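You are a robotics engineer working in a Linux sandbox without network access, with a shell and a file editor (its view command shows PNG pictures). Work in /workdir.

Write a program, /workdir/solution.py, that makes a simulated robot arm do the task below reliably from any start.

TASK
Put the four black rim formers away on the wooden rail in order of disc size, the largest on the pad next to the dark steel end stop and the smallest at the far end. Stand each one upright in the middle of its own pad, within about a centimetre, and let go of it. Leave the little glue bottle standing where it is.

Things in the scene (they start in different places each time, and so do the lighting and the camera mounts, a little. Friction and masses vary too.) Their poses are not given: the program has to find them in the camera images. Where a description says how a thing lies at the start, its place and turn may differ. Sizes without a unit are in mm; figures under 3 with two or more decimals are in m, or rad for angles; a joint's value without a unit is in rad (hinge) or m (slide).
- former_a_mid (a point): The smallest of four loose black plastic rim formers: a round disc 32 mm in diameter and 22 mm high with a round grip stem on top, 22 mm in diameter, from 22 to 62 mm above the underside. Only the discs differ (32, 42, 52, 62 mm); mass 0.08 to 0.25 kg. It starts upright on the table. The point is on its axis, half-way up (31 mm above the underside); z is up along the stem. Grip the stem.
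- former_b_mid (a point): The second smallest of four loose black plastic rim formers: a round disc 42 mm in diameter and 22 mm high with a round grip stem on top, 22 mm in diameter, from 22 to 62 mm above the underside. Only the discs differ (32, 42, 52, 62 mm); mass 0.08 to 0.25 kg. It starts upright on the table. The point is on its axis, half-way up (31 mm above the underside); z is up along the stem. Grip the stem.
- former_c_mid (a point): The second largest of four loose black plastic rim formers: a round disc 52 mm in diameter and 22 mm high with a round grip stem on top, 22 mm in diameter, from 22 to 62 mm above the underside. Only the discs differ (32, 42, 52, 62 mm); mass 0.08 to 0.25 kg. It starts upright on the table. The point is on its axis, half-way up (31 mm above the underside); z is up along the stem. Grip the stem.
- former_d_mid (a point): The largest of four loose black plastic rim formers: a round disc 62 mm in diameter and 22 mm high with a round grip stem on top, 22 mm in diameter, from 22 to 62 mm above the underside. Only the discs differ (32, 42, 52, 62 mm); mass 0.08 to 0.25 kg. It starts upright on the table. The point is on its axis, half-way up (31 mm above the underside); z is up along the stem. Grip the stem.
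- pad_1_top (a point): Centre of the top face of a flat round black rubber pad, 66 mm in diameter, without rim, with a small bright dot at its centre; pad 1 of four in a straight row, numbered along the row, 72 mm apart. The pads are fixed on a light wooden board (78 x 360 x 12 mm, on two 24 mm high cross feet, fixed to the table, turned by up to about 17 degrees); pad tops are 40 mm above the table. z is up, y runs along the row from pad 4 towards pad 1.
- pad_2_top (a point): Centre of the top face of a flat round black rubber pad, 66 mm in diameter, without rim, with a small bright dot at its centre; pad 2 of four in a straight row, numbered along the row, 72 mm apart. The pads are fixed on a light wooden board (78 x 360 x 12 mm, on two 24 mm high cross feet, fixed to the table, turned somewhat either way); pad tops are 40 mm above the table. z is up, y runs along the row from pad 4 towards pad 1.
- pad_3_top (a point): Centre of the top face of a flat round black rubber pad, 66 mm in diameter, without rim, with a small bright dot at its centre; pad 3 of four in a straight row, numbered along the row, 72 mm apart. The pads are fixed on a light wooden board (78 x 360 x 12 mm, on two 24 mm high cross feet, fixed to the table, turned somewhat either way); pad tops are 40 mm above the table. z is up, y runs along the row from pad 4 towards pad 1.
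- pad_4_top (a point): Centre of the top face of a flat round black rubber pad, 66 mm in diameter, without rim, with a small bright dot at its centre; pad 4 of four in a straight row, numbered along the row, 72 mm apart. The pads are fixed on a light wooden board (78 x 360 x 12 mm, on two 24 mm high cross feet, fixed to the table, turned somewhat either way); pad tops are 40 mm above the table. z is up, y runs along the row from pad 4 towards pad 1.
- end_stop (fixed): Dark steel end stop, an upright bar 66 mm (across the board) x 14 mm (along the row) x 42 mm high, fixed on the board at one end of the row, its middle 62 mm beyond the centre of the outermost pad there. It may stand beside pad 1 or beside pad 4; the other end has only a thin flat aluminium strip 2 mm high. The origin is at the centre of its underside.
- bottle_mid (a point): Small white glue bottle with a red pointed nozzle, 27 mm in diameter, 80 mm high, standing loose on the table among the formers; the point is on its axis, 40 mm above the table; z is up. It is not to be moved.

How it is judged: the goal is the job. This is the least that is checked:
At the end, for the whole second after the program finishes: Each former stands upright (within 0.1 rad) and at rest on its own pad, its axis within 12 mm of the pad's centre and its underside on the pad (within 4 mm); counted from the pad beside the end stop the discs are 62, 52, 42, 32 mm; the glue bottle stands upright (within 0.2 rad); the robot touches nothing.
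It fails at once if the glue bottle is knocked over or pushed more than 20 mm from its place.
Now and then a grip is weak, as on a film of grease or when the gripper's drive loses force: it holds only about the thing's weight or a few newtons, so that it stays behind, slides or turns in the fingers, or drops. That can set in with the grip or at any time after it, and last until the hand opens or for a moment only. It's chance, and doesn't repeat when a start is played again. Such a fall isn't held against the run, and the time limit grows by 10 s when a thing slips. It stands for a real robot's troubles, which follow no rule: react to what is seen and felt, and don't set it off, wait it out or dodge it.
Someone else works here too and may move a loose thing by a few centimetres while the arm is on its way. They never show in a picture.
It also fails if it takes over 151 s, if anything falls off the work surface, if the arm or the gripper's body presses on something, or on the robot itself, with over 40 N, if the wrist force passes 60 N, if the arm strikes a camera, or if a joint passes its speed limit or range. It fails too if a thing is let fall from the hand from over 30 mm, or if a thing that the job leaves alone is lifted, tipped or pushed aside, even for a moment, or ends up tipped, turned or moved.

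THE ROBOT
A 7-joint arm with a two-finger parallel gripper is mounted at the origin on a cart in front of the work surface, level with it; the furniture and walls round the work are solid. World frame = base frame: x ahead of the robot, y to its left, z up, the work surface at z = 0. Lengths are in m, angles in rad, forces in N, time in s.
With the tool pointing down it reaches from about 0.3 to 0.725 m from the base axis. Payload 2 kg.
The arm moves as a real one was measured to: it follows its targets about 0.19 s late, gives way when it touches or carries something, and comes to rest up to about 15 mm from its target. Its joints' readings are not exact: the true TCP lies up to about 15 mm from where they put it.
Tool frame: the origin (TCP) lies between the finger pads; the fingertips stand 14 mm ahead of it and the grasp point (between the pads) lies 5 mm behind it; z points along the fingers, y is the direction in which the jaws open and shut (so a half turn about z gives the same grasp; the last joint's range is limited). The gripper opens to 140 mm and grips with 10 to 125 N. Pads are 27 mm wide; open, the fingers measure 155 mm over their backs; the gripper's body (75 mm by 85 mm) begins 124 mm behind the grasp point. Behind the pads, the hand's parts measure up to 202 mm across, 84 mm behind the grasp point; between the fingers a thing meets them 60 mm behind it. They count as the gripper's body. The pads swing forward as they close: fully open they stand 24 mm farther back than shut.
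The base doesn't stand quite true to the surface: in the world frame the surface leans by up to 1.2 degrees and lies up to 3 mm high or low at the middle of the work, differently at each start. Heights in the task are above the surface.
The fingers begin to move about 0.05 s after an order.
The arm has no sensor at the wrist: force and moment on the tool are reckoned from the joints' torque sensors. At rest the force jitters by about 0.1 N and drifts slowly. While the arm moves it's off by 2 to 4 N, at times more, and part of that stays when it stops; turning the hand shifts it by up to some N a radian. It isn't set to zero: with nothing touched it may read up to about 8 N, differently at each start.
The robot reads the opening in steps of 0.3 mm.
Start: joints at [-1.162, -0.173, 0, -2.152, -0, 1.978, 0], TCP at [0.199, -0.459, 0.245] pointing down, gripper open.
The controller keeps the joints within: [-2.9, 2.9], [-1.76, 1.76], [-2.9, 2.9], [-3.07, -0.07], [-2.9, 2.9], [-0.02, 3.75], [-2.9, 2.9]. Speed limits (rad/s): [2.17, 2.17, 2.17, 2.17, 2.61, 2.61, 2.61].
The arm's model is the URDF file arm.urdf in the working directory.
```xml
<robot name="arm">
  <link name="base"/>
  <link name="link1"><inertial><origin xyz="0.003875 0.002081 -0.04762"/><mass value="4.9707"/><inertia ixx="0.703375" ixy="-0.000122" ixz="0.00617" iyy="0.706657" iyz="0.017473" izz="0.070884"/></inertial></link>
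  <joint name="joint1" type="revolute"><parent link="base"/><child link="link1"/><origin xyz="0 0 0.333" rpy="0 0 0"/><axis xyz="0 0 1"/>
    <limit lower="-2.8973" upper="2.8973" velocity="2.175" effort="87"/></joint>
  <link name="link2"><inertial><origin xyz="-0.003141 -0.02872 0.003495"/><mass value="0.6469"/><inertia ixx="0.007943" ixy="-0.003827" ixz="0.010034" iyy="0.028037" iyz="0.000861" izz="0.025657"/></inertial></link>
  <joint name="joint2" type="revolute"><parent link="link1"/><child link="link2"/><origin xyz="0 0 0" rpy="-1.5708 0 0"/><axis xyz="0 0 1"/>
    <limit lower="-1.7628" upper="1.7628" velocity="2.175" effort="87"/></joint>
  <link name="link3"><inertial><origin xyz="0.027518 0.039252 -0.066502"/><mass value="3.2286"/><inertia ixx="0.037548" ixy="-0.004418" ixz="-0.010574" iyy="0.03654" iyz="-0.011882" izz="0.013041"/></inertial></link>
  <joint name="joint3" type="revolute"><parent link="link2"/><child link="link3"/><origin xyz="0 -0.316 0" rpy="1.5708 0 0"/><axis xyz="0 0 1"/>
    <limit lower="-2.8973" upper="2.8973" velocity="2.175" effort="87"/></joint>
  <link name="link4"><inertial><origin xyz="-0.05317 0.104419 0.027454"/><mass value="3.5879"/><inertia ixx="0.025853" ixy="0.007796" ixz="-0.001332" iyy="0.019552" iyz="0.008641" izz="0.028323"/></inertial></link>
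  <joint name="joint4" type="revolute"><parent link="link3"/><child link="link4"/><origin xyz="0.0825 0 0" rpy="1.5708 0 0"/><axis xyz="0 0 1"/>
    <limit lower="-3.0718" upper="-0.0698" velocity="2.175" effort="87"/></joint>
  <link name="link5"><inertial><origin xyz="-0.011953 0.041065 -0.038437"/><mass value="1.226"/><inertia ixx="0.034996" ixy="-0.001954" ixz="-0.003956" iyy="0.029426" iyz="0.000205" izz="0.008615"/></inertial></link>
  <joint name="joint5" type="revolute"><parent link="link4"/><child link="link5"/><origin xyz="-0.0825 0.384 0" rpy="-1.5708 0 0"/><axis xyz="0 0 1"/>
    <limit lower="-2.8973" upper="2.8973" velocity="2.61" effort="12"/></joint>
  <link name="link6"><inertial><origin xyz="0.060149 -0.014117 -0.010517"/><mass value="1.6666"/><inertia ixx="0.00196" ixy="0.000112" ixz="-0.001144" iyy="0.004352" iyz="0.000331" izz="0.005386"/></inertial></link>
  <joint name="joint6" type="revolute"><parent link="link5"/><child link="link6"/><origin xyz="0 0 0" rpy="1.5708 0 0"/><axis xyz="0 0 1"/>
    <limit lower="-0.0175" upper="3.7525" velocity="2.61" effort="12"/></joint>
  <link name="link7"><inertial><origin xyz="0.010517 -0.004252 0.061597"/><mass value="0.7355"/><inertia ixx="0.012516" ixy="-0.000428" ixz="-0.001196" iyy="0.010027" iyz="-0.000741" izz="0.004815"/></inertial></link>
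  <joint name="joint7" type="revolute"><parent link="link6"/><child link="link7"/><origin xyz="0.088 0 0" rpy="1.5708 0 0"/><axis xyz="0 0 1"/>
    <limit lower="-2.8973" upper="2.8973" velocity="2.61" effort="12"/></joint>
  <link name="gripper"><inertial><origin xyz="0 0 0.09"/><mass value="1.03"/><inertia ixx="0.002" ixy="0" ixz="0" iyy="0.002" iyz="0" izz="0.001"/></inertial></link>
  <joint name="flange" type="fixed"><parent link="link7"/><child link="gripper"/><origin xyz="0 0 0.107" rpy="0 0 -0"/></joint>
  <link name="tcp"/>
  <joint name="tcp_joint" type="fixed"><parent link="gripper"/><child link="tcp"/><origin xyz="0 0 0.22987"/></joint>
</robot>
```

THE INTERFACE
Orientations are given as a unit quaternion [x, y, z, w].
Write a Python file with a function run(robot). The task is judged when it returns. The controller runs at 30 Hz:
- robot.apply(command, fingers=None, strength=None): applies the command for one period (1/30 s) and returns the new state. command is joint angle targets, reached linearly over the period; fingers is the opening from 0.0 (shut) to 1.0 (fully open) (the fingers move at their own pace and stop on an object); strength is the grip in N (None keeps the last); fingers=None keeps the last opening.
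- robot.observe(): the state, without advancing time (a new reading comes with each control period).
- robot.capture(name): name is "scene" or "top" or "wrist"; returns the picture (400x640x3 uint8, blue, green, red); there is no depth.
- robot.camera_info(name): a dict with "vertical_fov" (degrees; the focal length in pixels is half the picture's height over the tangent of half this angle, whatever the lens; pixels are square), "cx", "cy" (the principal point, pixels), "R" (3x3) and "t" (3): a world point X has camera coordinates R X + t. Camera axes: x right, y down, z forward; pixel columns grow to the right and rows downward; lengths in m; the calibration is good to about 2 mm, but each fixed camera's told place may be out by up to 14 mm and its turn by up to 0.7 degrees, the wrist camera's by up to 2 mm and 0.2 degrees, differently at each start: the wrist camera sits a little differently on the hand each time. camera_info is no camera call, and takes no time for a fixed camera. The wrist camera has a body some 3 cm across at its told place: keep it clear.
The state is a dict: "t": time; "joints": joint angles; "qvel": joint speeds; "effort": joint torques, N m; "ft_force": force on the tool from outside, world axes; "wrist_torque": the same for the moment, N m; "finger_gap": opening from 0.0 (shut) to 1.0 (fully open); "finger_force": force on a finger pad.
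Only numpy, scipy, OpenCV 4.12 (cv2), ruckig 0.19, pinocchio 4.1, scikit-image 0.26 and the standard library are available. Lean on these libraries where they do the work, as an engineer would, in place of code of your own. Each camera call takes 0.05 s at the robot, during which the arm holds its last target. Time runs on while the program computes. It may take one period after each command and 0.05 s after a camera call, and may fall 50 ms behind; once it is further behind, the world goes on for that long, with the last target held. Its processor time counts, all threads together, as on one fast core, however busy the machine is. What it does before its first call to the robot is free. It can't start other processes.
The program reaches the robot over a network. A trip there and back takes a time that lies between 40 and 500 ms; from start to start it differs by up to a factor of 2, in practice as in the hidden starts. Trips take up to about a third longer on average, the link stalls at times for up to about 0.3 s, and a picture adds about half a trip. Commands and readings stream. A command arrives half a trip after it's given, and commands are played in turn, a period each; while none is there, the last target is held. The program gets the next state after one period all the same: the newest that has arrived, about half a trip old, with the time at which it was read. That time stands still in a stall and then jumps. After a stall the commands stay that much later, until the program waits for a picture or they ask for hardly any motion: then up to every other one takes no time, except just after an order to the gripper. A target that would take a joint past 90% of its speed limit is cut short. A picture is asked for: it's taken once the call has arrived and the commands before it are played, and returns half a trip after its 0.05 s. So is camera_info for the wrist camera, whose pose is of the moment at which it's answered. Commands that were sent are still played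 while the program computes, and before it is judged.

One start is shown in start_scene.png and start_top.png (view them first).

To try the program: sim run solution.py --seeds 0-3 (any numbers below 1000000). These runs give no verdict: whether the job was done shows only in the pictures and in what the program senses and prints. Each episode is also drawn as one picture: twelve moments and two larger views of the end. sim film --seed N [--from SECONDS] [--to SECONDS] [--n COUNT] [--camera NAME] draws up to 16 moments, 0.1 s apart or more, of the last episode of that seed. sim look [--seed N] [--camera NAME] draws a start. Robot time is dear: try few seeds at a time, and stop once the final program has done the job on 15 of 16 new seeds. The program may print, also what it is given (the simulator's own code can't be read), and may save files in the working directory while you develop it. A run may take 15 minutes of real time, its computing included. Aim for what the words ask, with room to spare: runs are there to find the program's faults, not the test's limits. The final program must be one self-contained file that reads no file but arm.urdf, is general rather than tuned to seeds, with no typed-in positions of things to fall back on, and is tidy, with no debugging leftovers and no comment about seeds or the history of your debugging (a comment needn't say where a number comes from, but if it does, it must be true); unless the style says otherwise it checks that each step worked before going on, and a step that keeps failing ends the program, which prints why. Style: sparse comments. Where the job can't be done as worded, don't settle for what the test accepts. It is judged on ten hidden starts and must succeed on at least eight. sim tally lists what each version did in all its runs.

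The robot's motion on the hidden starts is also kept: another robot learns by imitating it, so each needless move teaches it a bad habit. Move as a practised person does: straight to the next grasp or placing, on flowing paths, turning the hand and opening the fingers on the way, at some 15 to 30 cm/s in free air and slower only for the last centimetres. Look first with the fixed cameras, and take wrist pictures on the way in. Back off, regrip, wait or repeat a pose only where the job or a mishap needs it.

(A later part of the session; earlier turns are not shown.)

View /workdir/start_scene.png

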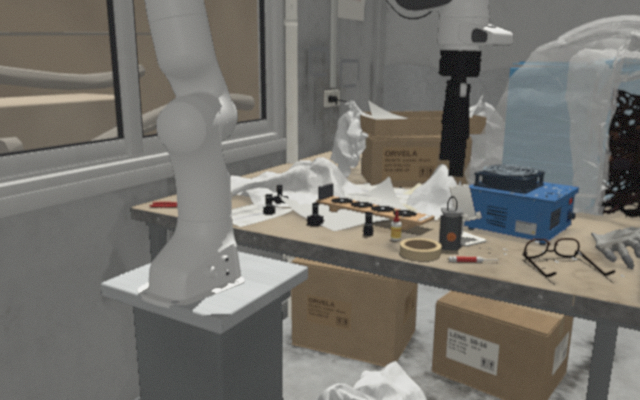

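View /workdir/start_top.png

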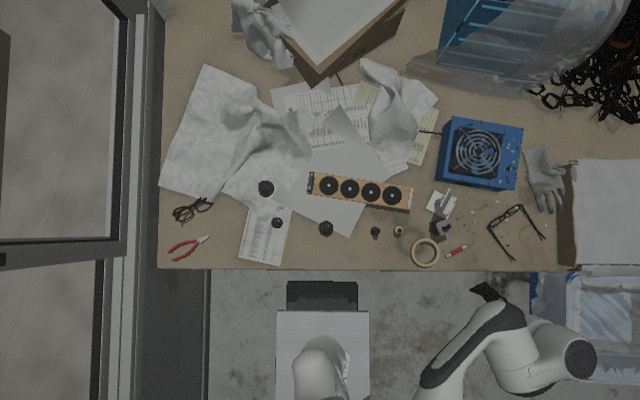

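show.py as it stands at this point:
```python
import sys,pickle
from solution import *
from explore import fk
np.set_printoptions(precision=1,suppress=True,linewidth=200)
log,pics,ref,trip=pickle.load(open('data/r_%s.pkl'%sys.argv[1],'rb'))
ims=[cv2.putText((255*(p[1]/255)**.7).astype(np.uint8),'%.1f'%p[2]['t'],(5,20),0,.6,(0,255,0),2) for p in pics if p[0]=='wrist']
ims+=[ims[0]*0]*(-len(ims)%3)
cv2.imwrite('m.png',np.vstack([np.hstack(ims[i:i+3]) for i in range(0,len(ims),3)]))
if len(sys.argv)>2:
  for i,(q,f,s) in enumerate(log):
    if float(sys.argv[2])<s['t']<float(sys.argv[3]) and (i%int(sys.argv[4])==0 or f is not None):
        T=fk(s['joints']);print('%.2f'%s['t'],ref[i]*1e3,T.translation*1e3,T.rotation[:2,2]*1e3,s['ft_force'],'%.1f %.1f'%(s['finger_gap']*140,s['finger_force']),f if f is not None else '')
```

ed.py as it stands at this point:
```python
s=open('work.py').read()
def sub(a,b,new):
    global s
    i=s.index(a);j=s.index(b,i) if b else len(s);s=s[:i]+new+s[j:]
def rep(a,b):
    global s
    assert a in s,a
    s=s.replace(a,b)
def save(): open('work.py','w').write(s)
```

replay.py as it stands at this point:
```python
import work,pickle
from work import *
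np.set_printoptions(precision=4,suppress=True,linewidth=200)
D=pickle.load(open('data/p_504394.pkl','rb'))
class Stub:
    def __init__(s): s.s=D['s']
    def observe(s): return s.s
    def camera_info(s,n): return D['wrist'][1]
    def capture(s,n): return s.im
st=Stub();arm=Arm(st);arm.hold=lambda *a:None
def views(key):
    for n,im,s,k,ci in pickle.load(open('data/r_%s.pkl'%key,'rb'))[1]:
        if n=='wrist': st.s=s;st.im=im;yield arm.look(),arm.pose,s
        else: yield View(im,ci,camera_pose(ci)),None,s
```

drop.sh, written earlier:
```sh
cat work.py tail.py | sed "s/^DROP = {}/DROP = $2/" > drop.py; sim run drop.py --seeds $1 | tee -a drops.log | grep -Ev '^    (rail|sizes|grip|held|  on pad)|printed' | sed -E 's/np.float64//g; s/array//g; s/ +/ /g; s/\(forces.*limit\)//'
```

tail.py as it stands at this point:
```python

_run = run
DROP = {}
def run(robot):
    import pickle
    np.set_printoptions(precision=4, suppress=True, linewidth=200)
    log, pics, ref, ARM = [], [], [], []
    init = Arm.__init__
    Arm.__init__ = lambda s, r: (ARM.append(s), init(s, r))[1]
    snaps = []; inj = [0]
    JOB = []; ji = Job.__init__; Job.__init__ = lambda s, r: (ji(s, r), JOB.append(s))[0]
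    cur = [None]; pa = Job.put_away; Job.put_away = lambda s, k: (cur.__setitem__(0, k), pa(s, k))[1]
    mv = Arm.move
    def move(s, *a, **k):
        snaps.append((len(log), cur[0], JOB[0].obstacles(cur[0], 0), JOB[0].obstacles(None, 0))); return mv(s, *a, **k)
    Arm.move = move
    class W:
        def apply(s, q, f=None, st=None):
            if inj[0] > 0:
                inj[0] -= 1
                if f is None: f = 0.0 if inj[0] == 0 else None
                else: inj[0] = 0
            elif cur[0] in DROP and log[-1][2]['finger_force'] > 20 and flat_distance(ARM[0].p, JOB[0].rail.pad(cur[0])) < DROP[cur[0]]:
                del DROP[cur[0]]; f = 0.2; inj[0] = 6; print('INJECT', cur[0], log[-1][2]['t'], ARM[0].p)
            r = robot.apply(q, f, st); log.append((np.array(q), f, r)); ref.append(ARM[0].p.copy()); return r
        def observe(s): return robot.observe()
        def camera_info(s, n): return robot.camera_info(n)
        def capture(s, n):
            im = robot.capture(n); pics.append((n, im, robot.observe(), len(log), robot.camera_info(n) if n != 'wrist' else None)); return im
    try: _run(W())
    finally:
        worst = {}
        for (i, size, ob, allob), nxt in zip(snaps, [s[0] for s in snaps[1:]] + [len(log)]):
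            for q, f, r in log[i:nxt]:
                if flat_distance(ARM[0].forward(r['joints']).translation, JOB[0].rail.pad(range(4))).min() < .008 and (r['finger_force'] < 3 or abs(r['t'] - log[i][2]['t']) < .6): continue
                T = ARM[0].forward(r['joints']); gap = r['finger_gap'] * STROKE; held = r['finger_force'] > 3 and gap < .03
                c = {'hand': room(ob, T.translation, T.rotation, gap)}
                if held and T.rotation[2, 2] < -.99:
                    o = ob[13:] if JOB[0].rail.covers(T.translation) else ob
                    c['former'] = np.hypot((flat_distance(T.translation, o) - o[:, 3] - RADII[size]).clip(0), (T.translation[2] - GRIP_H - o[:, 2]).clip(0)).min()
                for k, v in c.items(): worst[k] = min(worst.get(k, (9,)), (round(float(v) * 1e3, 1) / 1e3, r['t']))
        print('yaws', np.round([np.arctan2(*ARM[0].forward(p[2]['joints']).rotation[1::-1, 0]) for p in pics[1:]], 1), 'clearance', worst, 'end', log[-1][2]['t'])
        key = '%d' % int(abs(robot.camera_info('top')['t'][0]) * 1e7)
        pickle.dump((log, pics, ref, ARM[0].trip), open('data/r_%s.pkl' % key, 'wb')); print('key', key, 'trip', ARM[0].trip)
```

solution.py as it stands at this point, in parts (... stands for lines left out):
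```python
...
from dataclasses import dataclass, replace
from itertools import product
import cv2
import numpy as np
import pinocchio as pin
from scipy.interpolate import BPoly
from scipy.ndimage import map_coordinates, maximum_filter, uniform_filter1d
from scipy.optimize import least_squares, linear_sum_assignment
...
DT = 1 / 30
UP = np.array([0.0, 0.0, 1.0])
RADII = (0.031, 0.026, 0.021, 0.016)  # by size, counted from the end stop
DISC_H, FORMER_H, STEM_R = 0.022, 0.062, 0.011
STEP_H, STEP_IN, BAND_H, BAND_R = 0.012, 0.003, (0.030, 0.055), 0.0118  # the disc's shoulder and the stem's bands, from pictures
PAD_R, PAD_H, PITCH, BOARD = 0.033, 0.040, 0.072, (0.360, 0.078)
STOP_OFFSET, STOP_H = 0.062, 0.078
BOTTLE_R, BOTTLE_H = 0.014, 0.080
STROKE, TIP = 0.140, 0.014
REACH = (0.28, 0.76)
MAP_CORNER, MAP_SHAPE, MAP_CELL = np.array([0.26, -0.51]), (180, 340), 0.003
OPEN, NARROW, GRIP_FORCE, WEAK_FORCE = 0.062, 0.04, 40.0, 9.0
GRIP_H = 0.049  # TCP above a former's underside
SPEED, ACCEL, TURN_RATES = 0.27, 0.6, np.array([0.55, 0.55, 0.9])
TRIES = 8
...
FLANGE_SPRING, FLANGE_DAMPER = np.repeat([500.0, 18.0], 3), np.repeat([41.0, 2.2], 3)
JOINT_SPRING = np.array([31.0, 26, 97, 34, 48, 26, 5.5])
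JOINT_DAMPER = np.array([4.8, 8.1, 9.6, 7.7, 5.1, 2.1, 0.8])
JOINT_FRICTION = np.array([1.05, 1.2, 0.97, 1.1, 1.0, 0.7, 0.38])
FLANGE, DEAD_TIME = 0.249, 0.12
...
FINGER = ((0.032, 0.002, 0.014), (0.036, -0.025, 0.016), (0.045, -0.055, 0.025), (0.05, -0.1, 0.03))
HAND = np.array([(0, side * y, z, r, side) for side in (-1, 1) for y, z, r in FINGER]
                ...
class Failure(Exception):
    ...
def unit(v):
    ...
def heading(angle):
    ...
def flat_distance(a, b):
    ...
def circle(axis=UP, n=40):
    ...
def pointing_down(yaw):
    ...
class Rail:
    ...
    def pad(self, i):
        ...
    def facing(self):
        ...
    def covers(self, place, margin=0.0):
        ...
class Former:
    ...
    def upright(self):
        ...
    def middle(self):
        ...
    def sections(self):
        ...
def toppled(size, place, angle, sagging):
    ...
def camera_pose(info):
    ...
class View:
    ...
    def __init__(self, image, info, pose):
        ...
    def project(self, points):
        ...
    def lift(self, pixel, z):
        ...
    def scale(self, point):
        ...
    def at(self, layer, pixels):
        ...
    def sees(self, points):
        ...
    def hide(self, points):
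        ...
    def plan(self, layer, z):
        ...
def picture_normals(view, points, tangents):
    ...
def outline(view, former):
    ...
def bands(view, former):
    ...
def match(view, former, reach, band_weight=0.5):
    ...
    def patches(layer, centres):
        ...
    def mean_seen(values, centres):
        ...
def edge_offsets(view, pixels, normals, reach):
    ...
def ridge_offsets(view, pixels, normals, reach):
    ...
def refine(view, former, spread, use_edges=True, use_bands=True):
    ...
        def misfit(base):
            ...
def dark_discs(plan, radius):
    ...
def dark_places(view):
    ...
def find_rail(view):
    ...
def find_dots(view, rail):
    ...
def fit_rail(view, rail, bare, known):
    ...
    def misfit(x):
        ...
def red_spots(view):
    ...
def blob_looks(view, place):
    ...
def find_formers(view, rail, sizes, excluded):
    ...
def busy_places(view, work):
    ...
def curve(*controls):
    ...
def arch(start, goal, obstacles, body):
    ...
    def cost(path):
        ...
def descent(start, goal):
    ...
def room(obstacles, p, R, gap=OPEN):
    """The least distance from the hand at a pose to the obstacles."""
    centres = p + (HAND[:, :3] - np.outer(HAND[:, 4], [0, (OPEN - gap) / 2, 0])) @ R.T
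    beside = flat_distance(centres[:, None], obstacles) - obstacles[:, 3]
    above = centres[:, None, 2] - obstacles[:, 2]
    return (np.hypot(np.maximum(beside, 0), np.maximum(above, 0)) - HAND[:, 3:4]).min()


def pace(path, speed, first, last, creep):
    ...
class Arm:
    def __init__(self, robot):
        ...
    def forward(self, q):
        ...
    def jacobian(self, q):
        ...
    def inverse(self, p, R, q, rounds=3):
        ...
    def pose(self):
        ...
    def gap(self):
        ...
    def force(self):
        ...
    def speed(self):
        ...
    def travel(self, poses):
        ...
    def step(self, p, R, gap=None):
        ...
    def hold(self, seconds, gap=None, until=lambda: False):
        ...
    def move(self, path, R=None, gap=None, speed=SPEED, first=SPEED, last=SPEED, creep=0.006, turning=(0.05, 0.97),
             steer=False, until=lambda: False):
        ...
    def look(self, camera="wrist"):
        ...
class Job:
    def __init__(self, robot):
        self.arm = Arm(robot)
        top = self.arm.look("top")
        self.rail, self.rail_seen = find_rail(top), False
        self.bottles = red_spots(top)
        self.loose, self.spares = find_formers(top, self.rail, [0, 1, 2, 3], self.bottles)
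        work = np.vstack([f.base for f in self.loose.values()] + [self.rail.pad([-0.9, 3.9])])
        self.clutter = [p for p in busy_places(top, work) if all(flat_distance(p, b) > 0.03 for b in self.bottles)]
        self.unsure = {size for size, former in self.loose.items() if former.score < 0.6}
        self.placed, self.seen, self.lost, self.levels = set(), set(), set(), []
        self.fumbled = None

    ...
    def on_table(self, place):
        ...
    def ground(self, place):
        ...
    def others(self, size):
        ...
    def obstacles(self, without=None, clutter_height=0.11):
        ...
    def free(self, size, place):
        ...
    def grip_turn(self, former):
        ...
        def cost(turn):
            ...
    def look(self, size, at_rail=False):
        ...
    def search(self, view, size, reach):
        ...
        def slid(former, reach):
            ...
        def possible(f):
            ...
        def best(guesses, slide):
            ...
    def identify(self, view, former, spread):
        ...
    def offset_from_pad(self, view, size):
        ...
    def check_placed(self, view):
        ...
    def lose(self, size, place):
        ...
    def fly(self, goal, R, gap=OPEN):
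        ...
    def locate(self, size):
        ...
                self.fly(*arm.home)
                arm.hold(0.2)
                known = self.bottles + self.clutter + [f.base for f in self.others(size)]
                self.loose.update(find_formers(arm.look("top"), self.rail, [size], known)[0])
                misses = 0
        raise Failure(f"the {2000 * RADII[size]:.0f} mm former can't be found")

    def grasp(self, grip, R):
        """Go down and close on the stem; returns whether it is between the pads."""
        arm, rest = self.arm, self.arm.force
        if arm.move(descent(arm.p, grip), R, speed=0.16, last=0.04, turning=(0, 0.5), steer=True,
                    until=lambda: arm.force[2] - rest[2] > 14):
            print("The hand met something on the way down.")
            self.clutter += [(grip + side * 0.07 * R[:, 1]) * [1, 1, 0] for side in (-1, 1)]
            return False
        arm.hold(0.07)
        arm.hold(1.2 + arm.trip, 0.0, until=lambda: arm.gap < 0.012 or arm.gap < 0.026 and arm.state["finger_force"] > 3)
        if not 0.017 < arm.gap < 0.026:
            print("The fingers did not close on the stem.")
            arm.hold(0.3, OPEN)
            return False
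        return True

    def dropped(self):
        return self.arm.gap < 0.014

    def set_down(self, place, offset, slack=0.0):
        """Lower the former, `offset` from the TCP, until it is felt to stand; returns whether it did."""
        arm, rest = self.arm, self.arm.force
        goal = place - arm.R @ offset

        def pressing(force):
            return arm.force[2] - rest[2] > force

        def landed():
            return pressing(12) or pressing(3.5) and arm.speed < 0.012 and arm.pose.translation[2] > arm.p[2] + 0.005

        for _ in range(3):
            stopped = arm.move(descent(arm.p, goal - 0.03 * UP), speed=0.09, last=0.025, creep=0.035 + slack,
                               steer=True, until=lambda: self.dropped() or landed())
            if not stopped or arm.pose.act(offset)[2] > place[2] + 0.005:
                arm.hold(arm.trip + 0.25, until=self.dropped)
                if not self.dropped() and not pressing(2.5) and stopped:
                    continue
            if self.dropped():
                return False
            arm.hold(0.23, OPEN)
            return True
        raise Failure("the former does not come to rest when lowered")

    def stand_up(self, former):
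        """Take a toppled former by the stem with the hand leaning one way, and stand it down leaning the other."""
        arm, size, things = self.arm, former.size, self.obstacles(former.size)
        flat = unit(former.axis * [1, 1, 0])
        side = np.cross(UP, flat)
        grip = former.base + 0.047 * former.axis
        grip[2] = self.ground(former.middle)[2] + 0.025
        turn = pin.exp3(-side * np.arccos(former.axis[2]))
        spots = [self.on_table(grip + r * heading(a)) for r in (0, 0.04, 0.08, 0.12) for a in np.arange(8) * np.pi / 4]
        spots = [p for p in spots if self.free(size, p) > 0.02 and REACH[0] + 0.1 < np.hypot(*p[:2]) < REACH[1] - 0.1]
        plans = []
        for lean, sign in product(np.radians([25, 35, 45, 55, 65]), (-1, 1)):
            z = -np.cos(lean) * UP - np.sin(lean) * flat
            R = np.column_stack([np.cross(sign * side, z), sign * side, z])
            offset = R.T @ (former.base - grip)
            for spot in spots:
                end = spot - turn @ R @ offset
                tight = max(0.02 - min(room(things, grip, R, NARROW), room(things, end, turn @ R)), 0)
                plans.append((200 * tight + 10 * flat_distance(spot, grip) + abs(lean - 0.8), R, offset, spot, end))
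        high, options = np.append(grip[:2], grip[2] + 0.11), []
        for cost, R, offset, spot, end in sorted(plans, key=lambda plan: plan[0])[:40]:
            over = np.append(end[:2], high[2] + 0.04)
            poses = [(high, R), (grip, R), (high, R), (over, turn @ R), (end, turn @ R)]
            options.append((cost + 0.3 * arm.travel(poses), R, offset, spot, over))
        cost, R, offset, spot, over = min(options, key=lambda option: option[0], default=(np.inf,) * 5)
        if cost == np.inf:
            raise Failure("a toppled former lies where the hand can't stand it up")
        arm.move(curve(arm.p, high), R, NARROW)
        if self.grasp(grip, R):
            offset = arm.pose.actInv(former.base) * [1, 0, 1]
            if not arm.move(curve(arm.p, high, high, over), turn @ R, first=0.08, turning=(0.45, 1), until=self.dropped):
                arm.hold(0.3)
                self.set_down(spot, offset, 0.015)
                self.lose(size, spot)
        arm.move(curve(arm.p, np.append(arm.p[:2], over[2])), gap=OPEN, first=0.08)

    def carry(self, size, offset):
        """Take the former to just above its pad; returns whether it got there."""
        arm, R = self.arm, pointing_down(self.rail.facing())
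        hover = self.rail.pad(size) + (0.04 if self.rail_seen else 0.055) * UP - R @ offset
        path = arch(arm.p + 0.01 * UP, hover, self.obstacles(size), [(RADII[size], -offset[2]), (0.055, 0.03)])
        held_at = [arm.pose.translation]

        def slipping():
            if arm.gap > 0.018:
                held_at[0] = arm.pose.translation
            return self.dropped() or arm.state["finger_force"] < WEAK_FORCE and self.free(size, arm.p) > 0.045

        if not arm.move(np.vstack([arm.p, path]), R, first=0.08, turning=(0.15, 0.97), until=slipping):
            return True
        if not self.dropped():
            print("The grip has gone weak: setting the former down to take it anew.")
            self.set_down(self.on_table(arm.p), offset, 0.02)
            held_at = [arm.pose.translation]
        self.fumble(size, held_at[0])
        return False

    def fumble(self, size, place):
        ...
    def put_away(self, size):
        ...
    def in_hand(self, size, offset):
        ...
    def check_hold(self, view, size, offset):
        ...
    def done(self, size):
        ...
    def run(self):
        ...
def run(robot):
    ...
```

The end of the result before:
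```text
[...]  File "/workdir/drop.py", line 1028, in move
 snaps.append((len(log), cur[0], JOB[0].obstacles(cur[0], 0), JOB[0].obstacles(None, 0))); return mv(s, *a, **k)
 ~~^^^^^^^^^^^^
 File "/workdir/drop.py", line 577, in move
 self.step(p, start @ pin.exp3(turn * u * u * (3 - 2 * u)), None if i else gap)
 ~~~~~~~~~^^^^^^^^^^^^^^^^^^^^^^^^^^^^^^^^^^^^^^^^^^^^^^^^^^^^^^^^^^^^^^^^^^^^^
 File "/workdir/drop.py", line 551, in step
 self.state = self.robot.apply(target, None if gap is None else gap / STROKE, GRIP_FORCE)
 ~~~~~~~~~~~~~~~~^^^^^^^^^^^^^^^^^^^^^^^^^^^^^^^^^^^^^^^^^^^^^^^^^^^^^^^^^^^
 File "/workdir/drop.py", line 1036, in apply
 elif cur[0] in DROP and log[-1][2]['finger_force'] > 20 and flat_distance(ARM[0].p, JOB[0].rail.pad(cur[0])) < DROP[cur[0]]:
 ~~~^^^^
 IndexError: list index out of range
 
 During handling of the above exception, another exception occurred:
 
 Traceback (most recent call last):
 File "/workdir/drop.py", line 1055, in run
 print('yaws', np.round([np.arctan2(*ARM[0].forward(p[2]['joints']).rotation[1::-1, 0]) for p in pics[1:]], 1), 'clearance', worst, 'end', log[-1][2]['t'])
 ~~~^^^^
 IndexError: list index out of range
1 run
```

```bash
cd /workdir; sed -i 's/elif cur\[0\] in DROP and log/elif log and cur[0] in DROP and log/' tail.py; bash drop.sh 44 '{0:0.15,1:0.005,2:0.07,3:0.12}'
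```

```text
seed 44: ran (74.28 s, 6.97 s of it while the program computed)
 peaks : {'wrist_N': 23.48, 'joint_speed': 0.59}
 found 4.6 0 [ 0.41 0.15 -0. ] (([0.413 , 0.1476, 0.0042]), 0.96, False, (1.0))
 INJECT 0 8.025 [ 0.5322 -0.0455 0.18 ]
 The former has slipped out of the hand.
 lying Former(size=0, base=([ 0.4907, -0.2005, 0.0436]), axis=([-0.8405, 0.3059, -0.4472]), score=0.9058403372764587, buried=False) Former(size=0, base=([ 0.5713, -0.0507, 0.0465]), axis=([0., 0., 1.]), score=0.21716976165771484, buried=False)
 found 10.8 0 [ 0.5561 -0.0762 0.0558] (([ 0.4907, -0.2005, 0.0436]), 0.91, False, (-0.4472135954999579))
 lying Former(size=0, base=([ 0.489 , -0.204 , 0.0436]), axis=([-0.8405, 0.3059, -0.4472]), score=0.8585643768310547, buried=False) Former(size=0, base=([ 0.4463, -0.1901, 0.0057]), axis=([0., 0., 1.]), score=0.6447476148605347, buried=True)
 found 13.1 0 [ 0.4907 -0.2005 0.0436] (([ 0.489 , -0.204 , 0.0436]), 0.86, False, (-0.4472135954999579))
 found 16.4 1 [0.4389 0.2326 0.0001] (([0.4357, 0.2448, 0.0003]), 0.98, False, (1.0))
 INJECT 1 20.3917 [ 0.5916 -0.1041 0.1572]
 The former has slipped out of the hand.
 lying Former(size=1, base=([ 0.5854, -0.1109, 0.0708]), axis=([0.1736, 0.9848, 0. ]), score=0.24840959906578064, buried=False) Former(size=1, base=([ 0.5653, -0.1174, 0.0448]), axis=([0., 0., 1.]), score=0.17048409581184387, buried=False)
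 here None
 lying Former(size=1, base=([ 0.4974, -0.1751, 0.0375]), axis=([-0.9159, -0.1947, -0.3511]), score=0.3497103750705719, buried=False) Former(size=1, base=([ 0.454 , -0.1791, 0.0057]), axis=([0., 0., 1.]), score=0.4639087915420532, buried=True)
 found 23.8 1 [ 0.5926 -0.1064 0.0448] None
 lying Former(size=1, base=([ 0.4983, -0.1774, 0.0375]), axis=([-0.9159, -0.1947, -0.3511]), score=0.35509008169174194, buried=False) Former(size=1, base=([ 0.579 , -0.1033, 0.0448]), axis=([0., 0., 1.]), score=0.256108820438385, buried=False)
 found 26.1 1 [ 0.5926 -0.1064 0.0448] None
 lying Former(size=1, base=([0.7496, 0.0361, 0.0366]), axis=([-0.9363, 0. , -0.3511]), score=0.3097584843635559, buried=False) Former(size=1, base=([0.7151, 0.038 , 0.0042]), axis=([0., 0., 1.]), score=0.6251527070999146, buried=False)
 found 34.1 1 [ 0.712 0.0541 -0. ] (([0.7151, 0.038 , 0.0042]), 0.63, False, (1.0))
 down True [-0.3728 0.6202 -0.3151] [-0.0004 -0.0008 -4.5452] [0.1622 1.8139 0. ] [-3.1835 -0.3962 5.0466]
 found 43.0 2 [0.4593 0.0695 0.0021] (([0.4594, 0.0771, 0.0021]), 0.95, False, (1.0))
 INJECT 2 45.825 [0.5268 0.0071 0.1457]
 The former has slipped out of the hand.
 lying Former(size=2, base=([ 0.4767, -0.1484, 0.0307]), axis=([ 0.4851, 0.8402, -0.2425]), score=0.8088133335113525, buried=False) Former(size=2, base=([ 0.4987, -0.1002, 0.0048]), axis=([0., 0., 1.]), score=0.4775298833847046, buried=True)
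 found 48.4 2 [ 0.55 -0.011 0.0447] (([ 0.4767, -0.1484, 0.0307]), 0.81, False, (-0.24253562503633302))
 lying Former(size=2, base=([ 0.476 , -0.1491, 0.0307]), axis=([ 0.4851, 0.8402, -0.2425]), score=0.8513227701187134, buried=False) Former(size=2, base=([ 0.4955, -0.1148, 0.005 ]), axis=([0., 0., 1.]), score=0.6867625713348389, buried=True)
 found 51.0 2 [ 0.4767 -0.1484 0.0307] (([ 0.476 , -0.1491, 0.0307]), 0.85, False, (-0.24253562503633302))
 found 54.5 3 [ 0.4378 -0.0905 0.004 ] (([ 0.4358, -0.0917, 0.004 ]), 0.89, False, (1.0))
 INJECT 3 57.2833 [ 0.4725 -0.0565 0.1593]
 The former has slipped out of the hand.
 lying Former(size=3, base=([ 0.4763, -0.1486, 0.0236]), axis=([ 0.4961, 0.8593, -0.124 ]), score=0.5424898862838745, buried=False) Former(size=3, base=([ 0.4906, -0.1034, 0.0048]), axis=([0., 0., 1.]), score=0.44976258277893066, buried=True)
 found 59.9 3 [ 0.495 -0.0374 0.0038] None
 lying Former(size=3, base=([0.5098, 0.0175, 0.0214]), axis=([-0.435 , 0.8919, -0.124 ]), score=0.797416090965271, buried=False) Former(size=3, base=([0.5039, 0.031 , 0.0029]), axis=([0., 0., 1.]), score=0.6270721554756165, buried=False)
 found 62.4 3 [ 0.495 -0.0374 0.0038] (([0.5098, 0.0175, 0.0214]), 0.8, False, (-0.12403473458920847))
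 The former has toppled: standing it up.
 The hand met something on the way down.
 lying Former(size=0, base=([ 0.4895, -0.2051, 0.0433]), axis=([-0.8405, 0.3059, -0.4472]), score=0.8647476434707642, buried=False) Former(size=0, base=([ 0.446 , -0.1906, 0.0056]), axis=([0., 0., 1.]), score=0.6639326810836792, buried=True)
 found 72.2 0 [ 0.489 -0.204 0.0436] (([ 0.4895, -0.2051, 0.0433]), 0.86, False, (-0.4472135954999579))
 The former has toppled: standing it up.
 Stopped: a toppled former lies where the hand can't stand it up
 yaws [ 0.3 0.3 0.3 0.3 0.3 0.3 0.3 0.3 -1.2 0.3 0.3 0.3 0.3 1.3 -0.5 0.6 0.6 0.3] clearance {'hand': (-0.003, 67.9167), 'former': (0.0054, 56.3583)} end 71.775
 key 498367 trip 0.1167
seed 44 drawn, picture: /workdir/pics/film_20_44.png
1 run
```

```bash
cd /workdir; python show.py 498367; python -c "
import cv2;m=cv2.imread('m.png');cv2.imwrite('m.png',m[:1200]);cv2.imwrite('m2.png',m[1200:])"; cp data/r_498367.pkl data/r_drop1.pkl
```

View /workdir/m.png

View /workdir/m2.png

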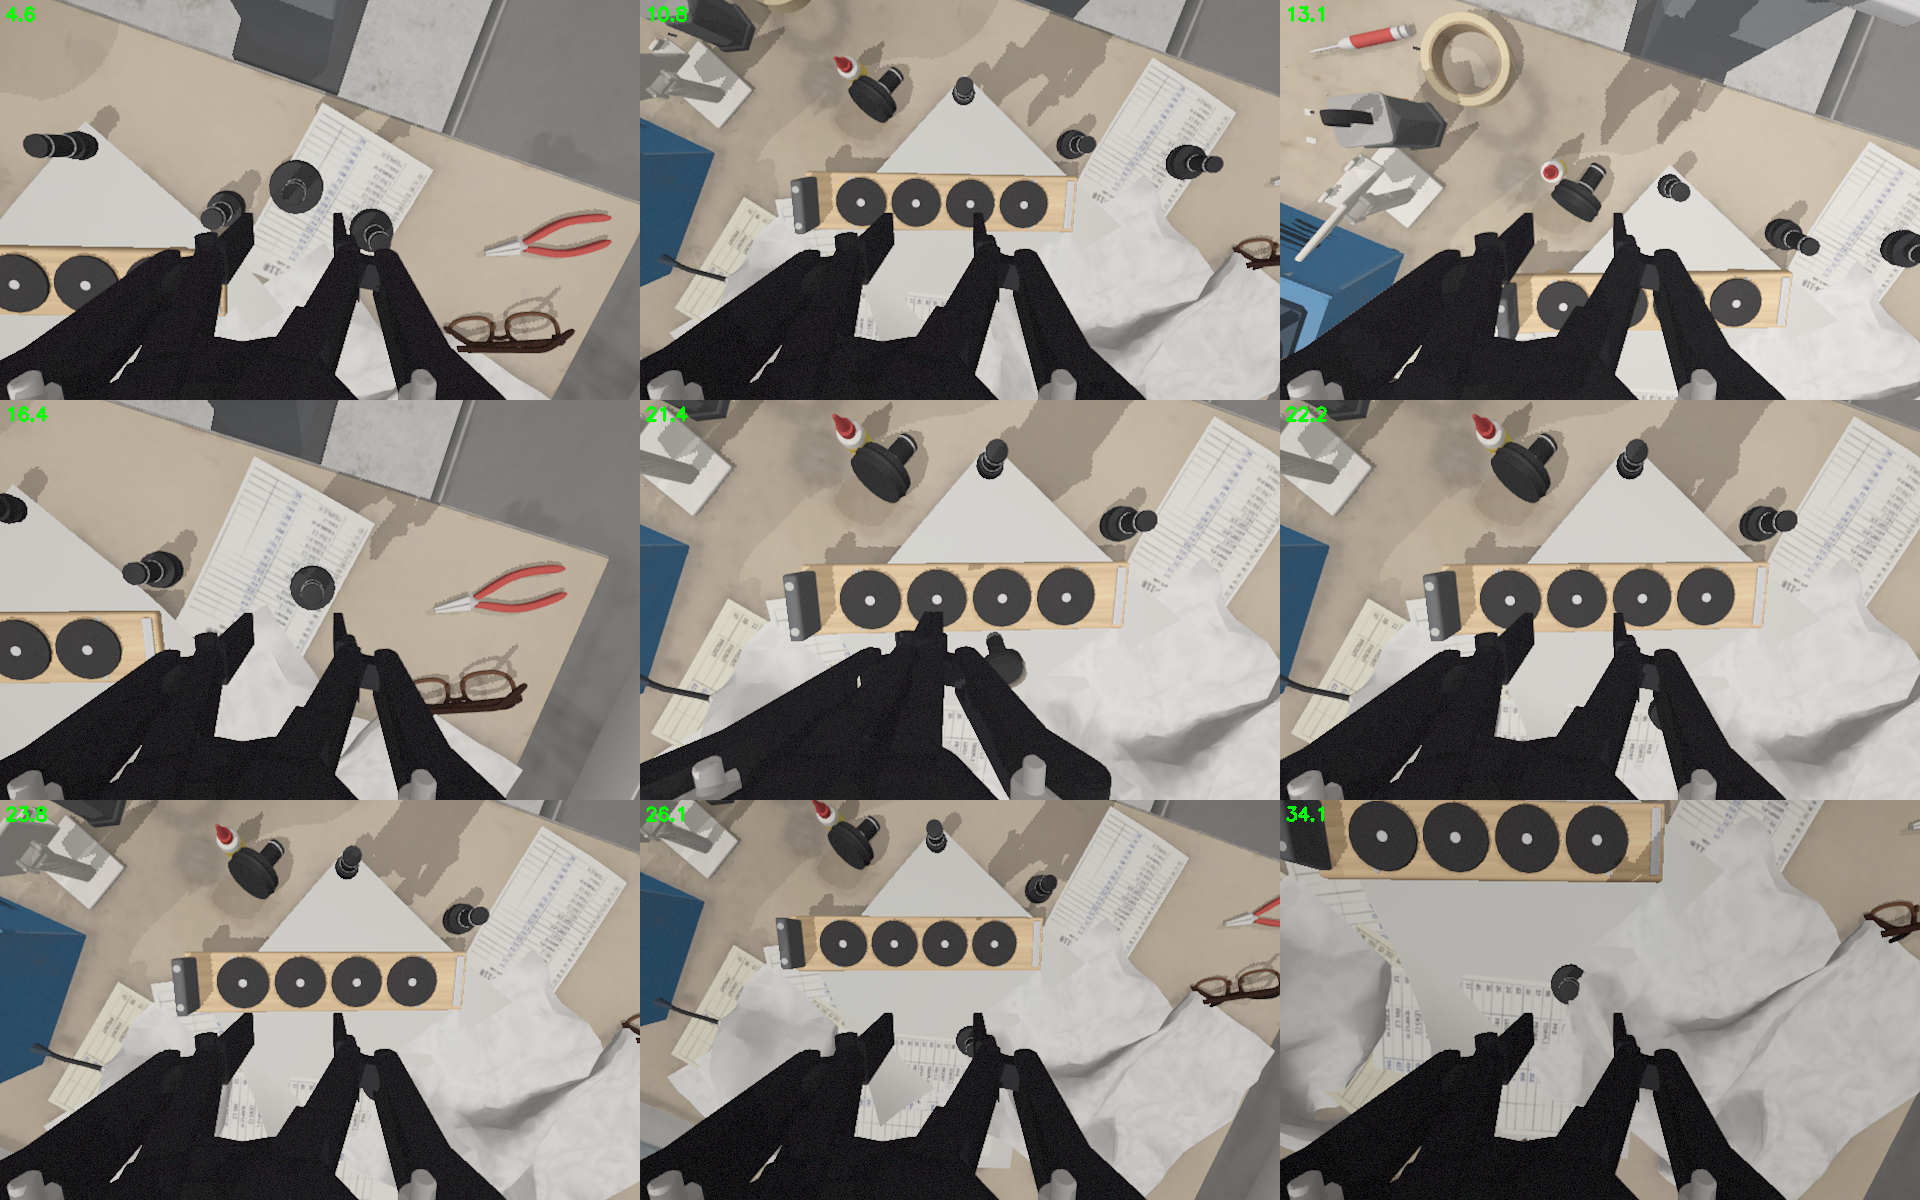

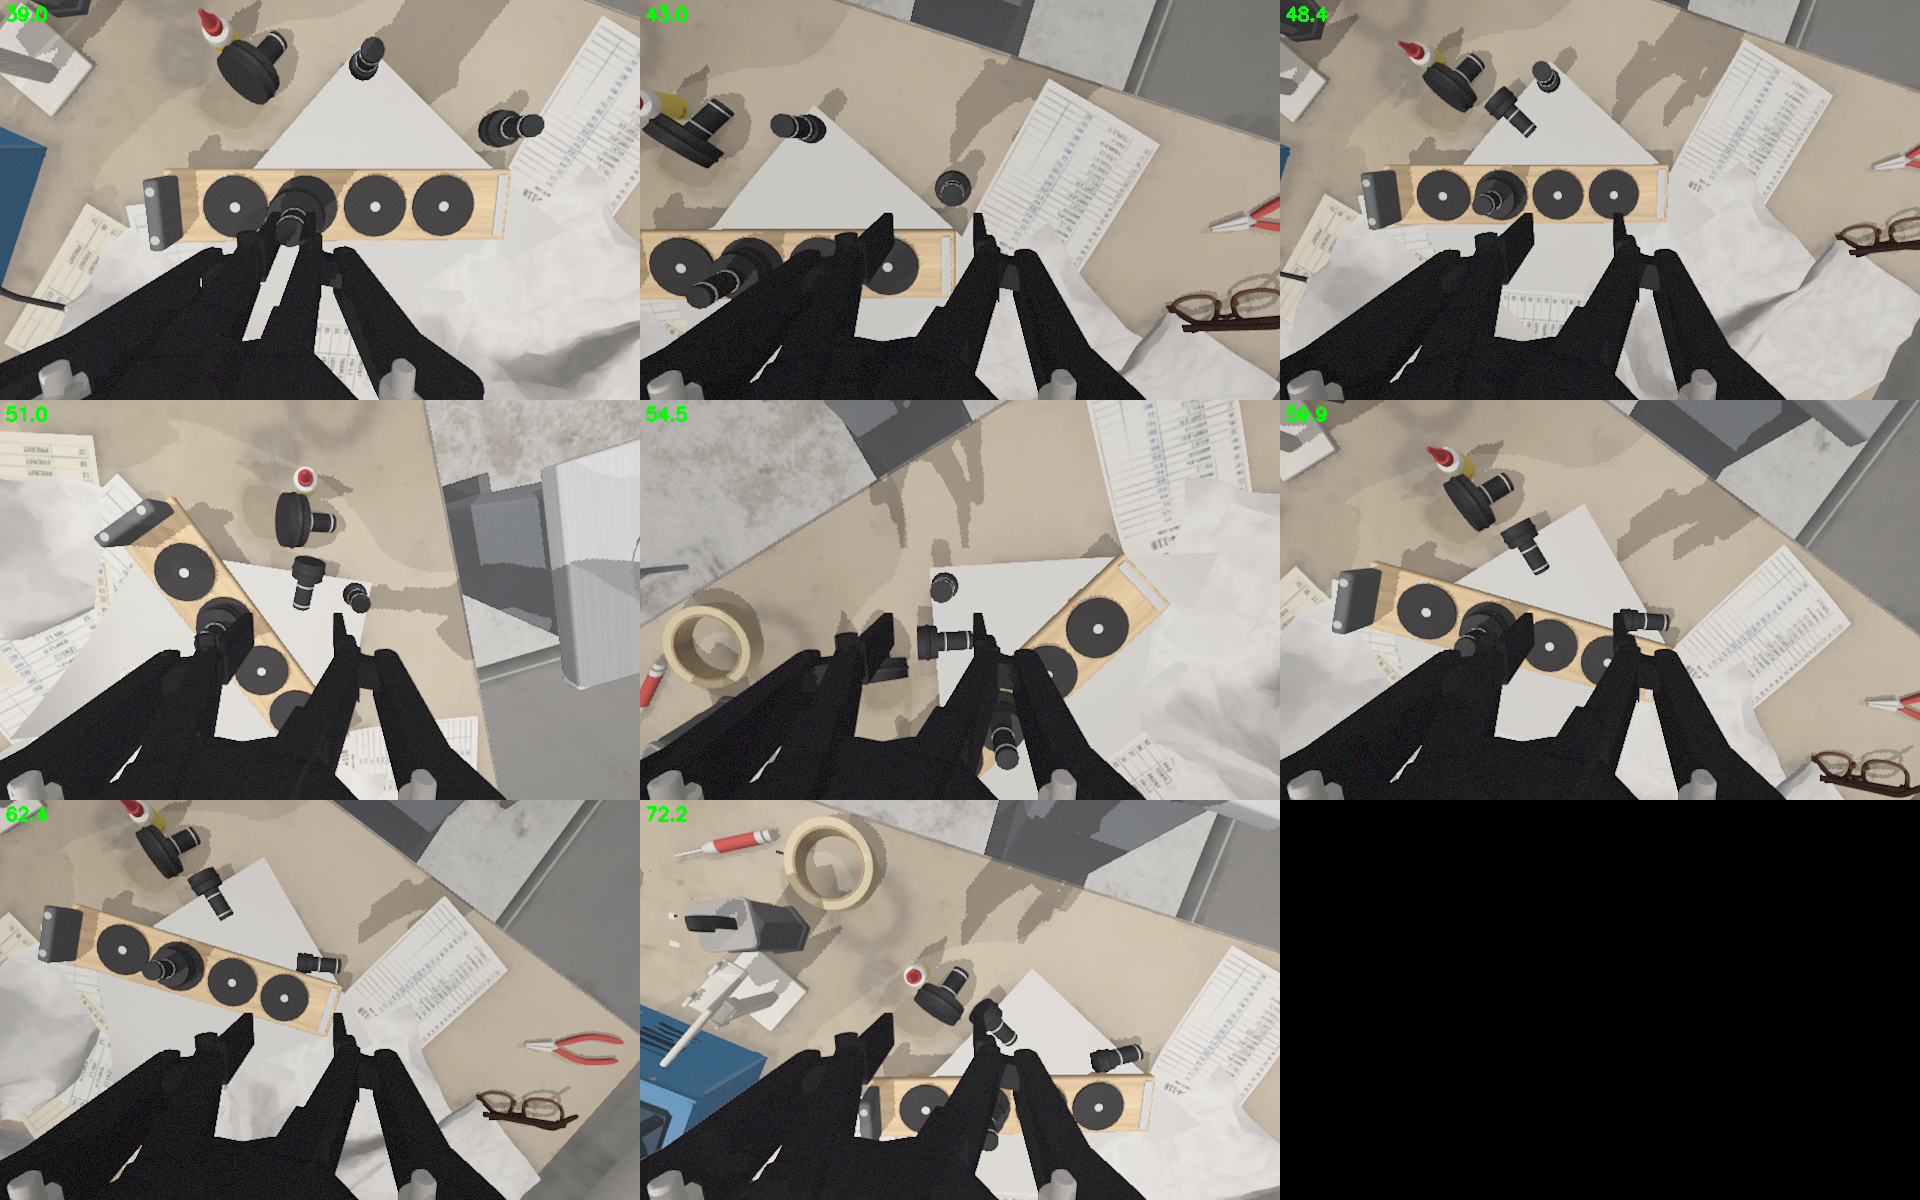

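```bash
cd /workdir; python - <<'E'
from ed import *
rep('''    def grasp(self, grip, R):
        """Go down and close on the stem; returns whether it is between the pads."""''','''    def grasp(self, grip, R, widths=(0.017, 0.026)):
        """Go down and close; returns whether something of the right width is between the pads."""''')
sub("        arm.hold(1.2 + arm.trip, 0.0","    def dropped",'''        arm.hold(1.2 + arm.trip, 0.0,
                 until=lambda: arm.gap < 0.012 or arm.gap < widths[1] and arm.state["finger_force"] > 3)
        if not widths[0] < arm.gap < widths[1]:
            print("The fingers did not close on the former as they should.")
            arm.hold(0.3, widths[1] + 0.036)
            return False
        return True

''')
rep("def set_down(self, place, offset, slack=0.0):","def set_down(self, place, offset, slack=0.0, opening=OPEN):")
rep("arm.hold(0.23, OPEN)","arm.hold(0.23, opening)")
sub("    def stand_up(self","    def carry(",'''    def free_spots(self, size, near, gap):
        """Free places on the table within the area of the work, the nearest first."""
        spots = [self.on_table(near + r * heading(a)) for r in np.arange(0, 0.21, 0.03)
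                 for a in np.arange(0, 6.28, 0.52 if r else 7)]
        return [p for p in spots if self.free(size, p) > gap and REACH[0] + 0.11 < np.hypot(*p[:2]) < REACH[1] - 0.12
                and flat_distance(p, self.work).min() < 0.15]

    def plan_stand_up(self, former):
        """The hand's pose on a toppled former's stem, and its turn and place for standing it down; or None."""
        arm, things = self.arm, self.obstacles(former.size)
        flat = unit(former.axis * [1, 1, 0])
        side = np.cross(UP, flat)
        grip = np.append((former.base + 0.047 * former.axis)[:2], self.ground(former.middle)[2] + 0.025)
        high, spots, plans = grip + 0.11 * UP, self.free_spots(former.size, grip, 0.025)[:25], []
        for lean, sign in product(np.radians([30, 45, 60]), (-1, 1)):
            z = -np.cos(lean) * UP - np.sin(lean) * flat
            R = np.column_stack([np.cross(sign * side, z), sign * side, z])
            if room(things, grip, R, NARROW) < 0.004 or arm.travel([(high, R), (grip, R)]) == np.inf:
                continue
            for swing in np.radians([0, -50, 50, -100, 100]):
                turned = pin.exp3(swing * UP) @ pin.exp3(-side * np.pi / 2) @ R
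                ends = [p - turned @ R.T @ (former.base - grip) for p in spots]
                end = next((p for p in ends if room(things, p, turned) > 0.02), None)
                if end is not None:
                    travel = arm.travel([(high, R), (end + 0.12 * UP, turned), (end, turned)])
                    plans.append((travel + 100 * max(0.015 - room(things, grip, R, NARROW), 0), grip, R, turned, end))
        cost, *plan = min(plans, key=lambda plan: plan[0], default=[np.inf])
        return plan if cost < np.inf else None

    def stand_up(self, former):
        """Take a toppled former by the stem with the hand leaning one way, and stand it down leaning the other."""
        arm, plan = self.arm, self.plan_stand_up(former)
        if plan is None:
            return self.bring_out(former)
        grip, R, turned, end = plan
        high = grip + 0.11 * UP
        arm.move(curve(arm.p, high), R, NARROW)
        if self.grasp(grip, R):
            offset = arm.pose.actInv(former.base) * [1, 0, 1]
            if not arm.move(curve(arm.p, high - 0.04 * UP), first=0.08, until=self.dropped):
                if not arm.move(curve(arm.p, high, end + 0.12 * UP), turned, until=self.dropped):
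                    arm.hold(0.3)
                    self.set_down(end + turned @ offset, offset, 0.02)
                self.lose(former.size, arm.pose.act(offset))
        arm.move(curve(arm.p, np.append(arm.p[:2], high[2] + 0.03)), first=0.08)

    def bring_out(self, former):
        """Take a toppled former by its two ends and lay it in the open, the stem pointing away from the robot."""
        arm, things, wide = self.arm, self.obstacles(former.size), 0.095
        grip = self.ground(former.middle) + 0.021 * UP
        high, angle = grip + 0.11 * UP, np.arctan2(*former.axis[1::-1])
        spots, plans = self.free_spots(former.size, grip, 0.055), []
        for spot, quarter, aside in product(spots[:1], (-np.pi / 2, np.pi / 2), (-0.8, 0, 0.8)):
            R, turned = (pointing_down(a + quarter) for a in (angle, np.arctan2(*spot[1::-1]) + aside))
            plans.append((arm.travel([(high, R), (spot + 0.13 * UP, turned)]), R, turned, spot))
        cost, *plan = min(plans, key=lambda plan: plan[0], default=[np.inf])
        if cost == np.inf or room(things[things[:, 2] > grip[2] + 0.04], grip, plan[0], wide) < 0:
            raise Failure("a toppled former lies where the hand can't get at it")
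        R, turned, spot = plan
        arm.move(curve(arm.p, high), R, wide)
        if self.grasp(grip, R, (0.055, 0.075)):
            over = spot + 0.06 * UP
            if not arm.move(curve(arm.p, high, high, high + spot - grip + 0.04 * UP, over + 0.07 * UP, over), turned,
                            first=0.08, turning=(0.3, 0.8), until=self.dropped):
                arm.hold(0.3)
                self.set_down(spot, 0.021 * UP, 0.005, wide)
            self.lose(former.size, arm.p)
        arm.move(curve(arm.p, np.append(arm.p[:2], high[2])), first=0.08)

''')
rep("        work = np.vstack(","        self.work = np.vstack(");rep("busy_places(top, work)","busy_places(top, self.work)")
rep('''        self.clutter = [p for p in busy_places(top, self.work) if all(flat_distance(p, b) > 0.03 for b in self.bottles)]''','''        self.clutter = [p for p in busy_places(top, self.work)
                        if all(flat_distance(p, bottle) > 0.03 for bottle in self.bottles)]''')
rep("    return (np.hypot(np.maximum(beside, 0), np.maximum(above, 0)) - HAND[:, 3:4]).min()","    return (np.hypot(np.maximum(beside, 0), np.maximum(above, 0)) - HAND[:, 3:4]).min(initial=1.0)")
save()
E
cat > scan.py <<'E'
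import pickle,glob,numpy as np
for f in sorted(glob.glob('data/r_[0-9]*')):
    log=pickle.load(open(f,'rb'))[0];t0=None;out=[]
    for q,g,s in log:
        if g==0.0: t0=s['t'];peak=0;low=None;mn=99
        elif g is not None and t0: out.append('ok' if low is None else 'weak@%.1f/%.0fN'%(low,mn));t0=None
        if t0:
            peak=max(peak,s['finger_force'])
            if peak>10 and s['t']-t0>.5 and s['finger_force']<30:
                low=low or s['t']-t0;mn=min(mn,s['finger_force'])
    print(f,out)
E
python scan.py
cat > t10.py <<'E'
from replay import *
import time
j=Job.__new__(Job);j.arm=arm;j.rail=Rail(np.array([.6,-.05,.04]),1.8);j.bottles=[np.array([.45,.2,0])];j.clutter=[];j.levels=[];j.placed={0};j.work=np.array([[.4,.2,0],[.42,-.2,0],[.45,0,0],[.6,0,0]])
for pl in ((.42,-.1),(.5,.1),(.36,0),(.55,-.28)):
    arm.p,arm.R=np.array([*pl,.16]),pointing_down(.2);arm.q=np.array([0,0,0,-2.2,0,2.2,0.])
    arm.q=arm.inverse(arm.p,arm.R,arm.q,30);o=[];t=time.time()
    for a in range(0,360,30):
        f=toppled(1,np.array([*pl,0]),np.radians(a),True);j.loose={1:f};p=j.plan_stand_up(f)
        o.append('-' if p is None else '%d'%np.degrees(np.arccos(-p[1][2,2])))
    print(pl,o,(time.time()-t)/12)
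E
python t10.py
```

```text
data/r_14017.pkl ['ok', 'ok', 'ok', 'ok']
data/r_15897.pkl ['ok', 'ok', 'weak@0.7/0N', 'ok', 'ok']
data/r_268503.pkl ['ok', 'ok', 'ok', 'ok']
data/r_359025.pkl ['ok', 'ok', 'ok', 'ok']
data/r_452531.pkl ['ok', 'weak@0.6/5N', 'weak@0.6/3N', 'ok', 'ok', 'ok']
data/r_479237.pkl ['ok', 'ok', 'weak@0.7/3N', 'ok', 'weak@1.1/11N']
data/r_498367.pkl ['ok', 'ok', 'ok', 'ok', 'ok', 'ok', 'ok', 'ok', 'ok']
data/r_504394.pkl ['ok', 'ok', 'ok', 'weak@0.8/17N']
data/r_75291.pkl ['ok', 'ok', 'ok', 'ok']
(0.42, -0.1) ['29', '29', '45', '29', '59', '-', '-', '29', '59', '59', '45', '29'] 0.45309531688690186
(0.5, 0.1) ['-', '-', '-', '-', '29', '-', '29', '29', '29', '-', '-', '-'] 0.20860230922698975
(0.36, 0) ['29', '45', '29', '45', '59', '-', '-', '-', '59', '59', '45', '45'] 0.4417684078216553
(0.55, -0.28) ['-', '-', '-', '-', '29', '29', '29', '29', '29', '45', '-', '-'] 0.3380469083786011
```

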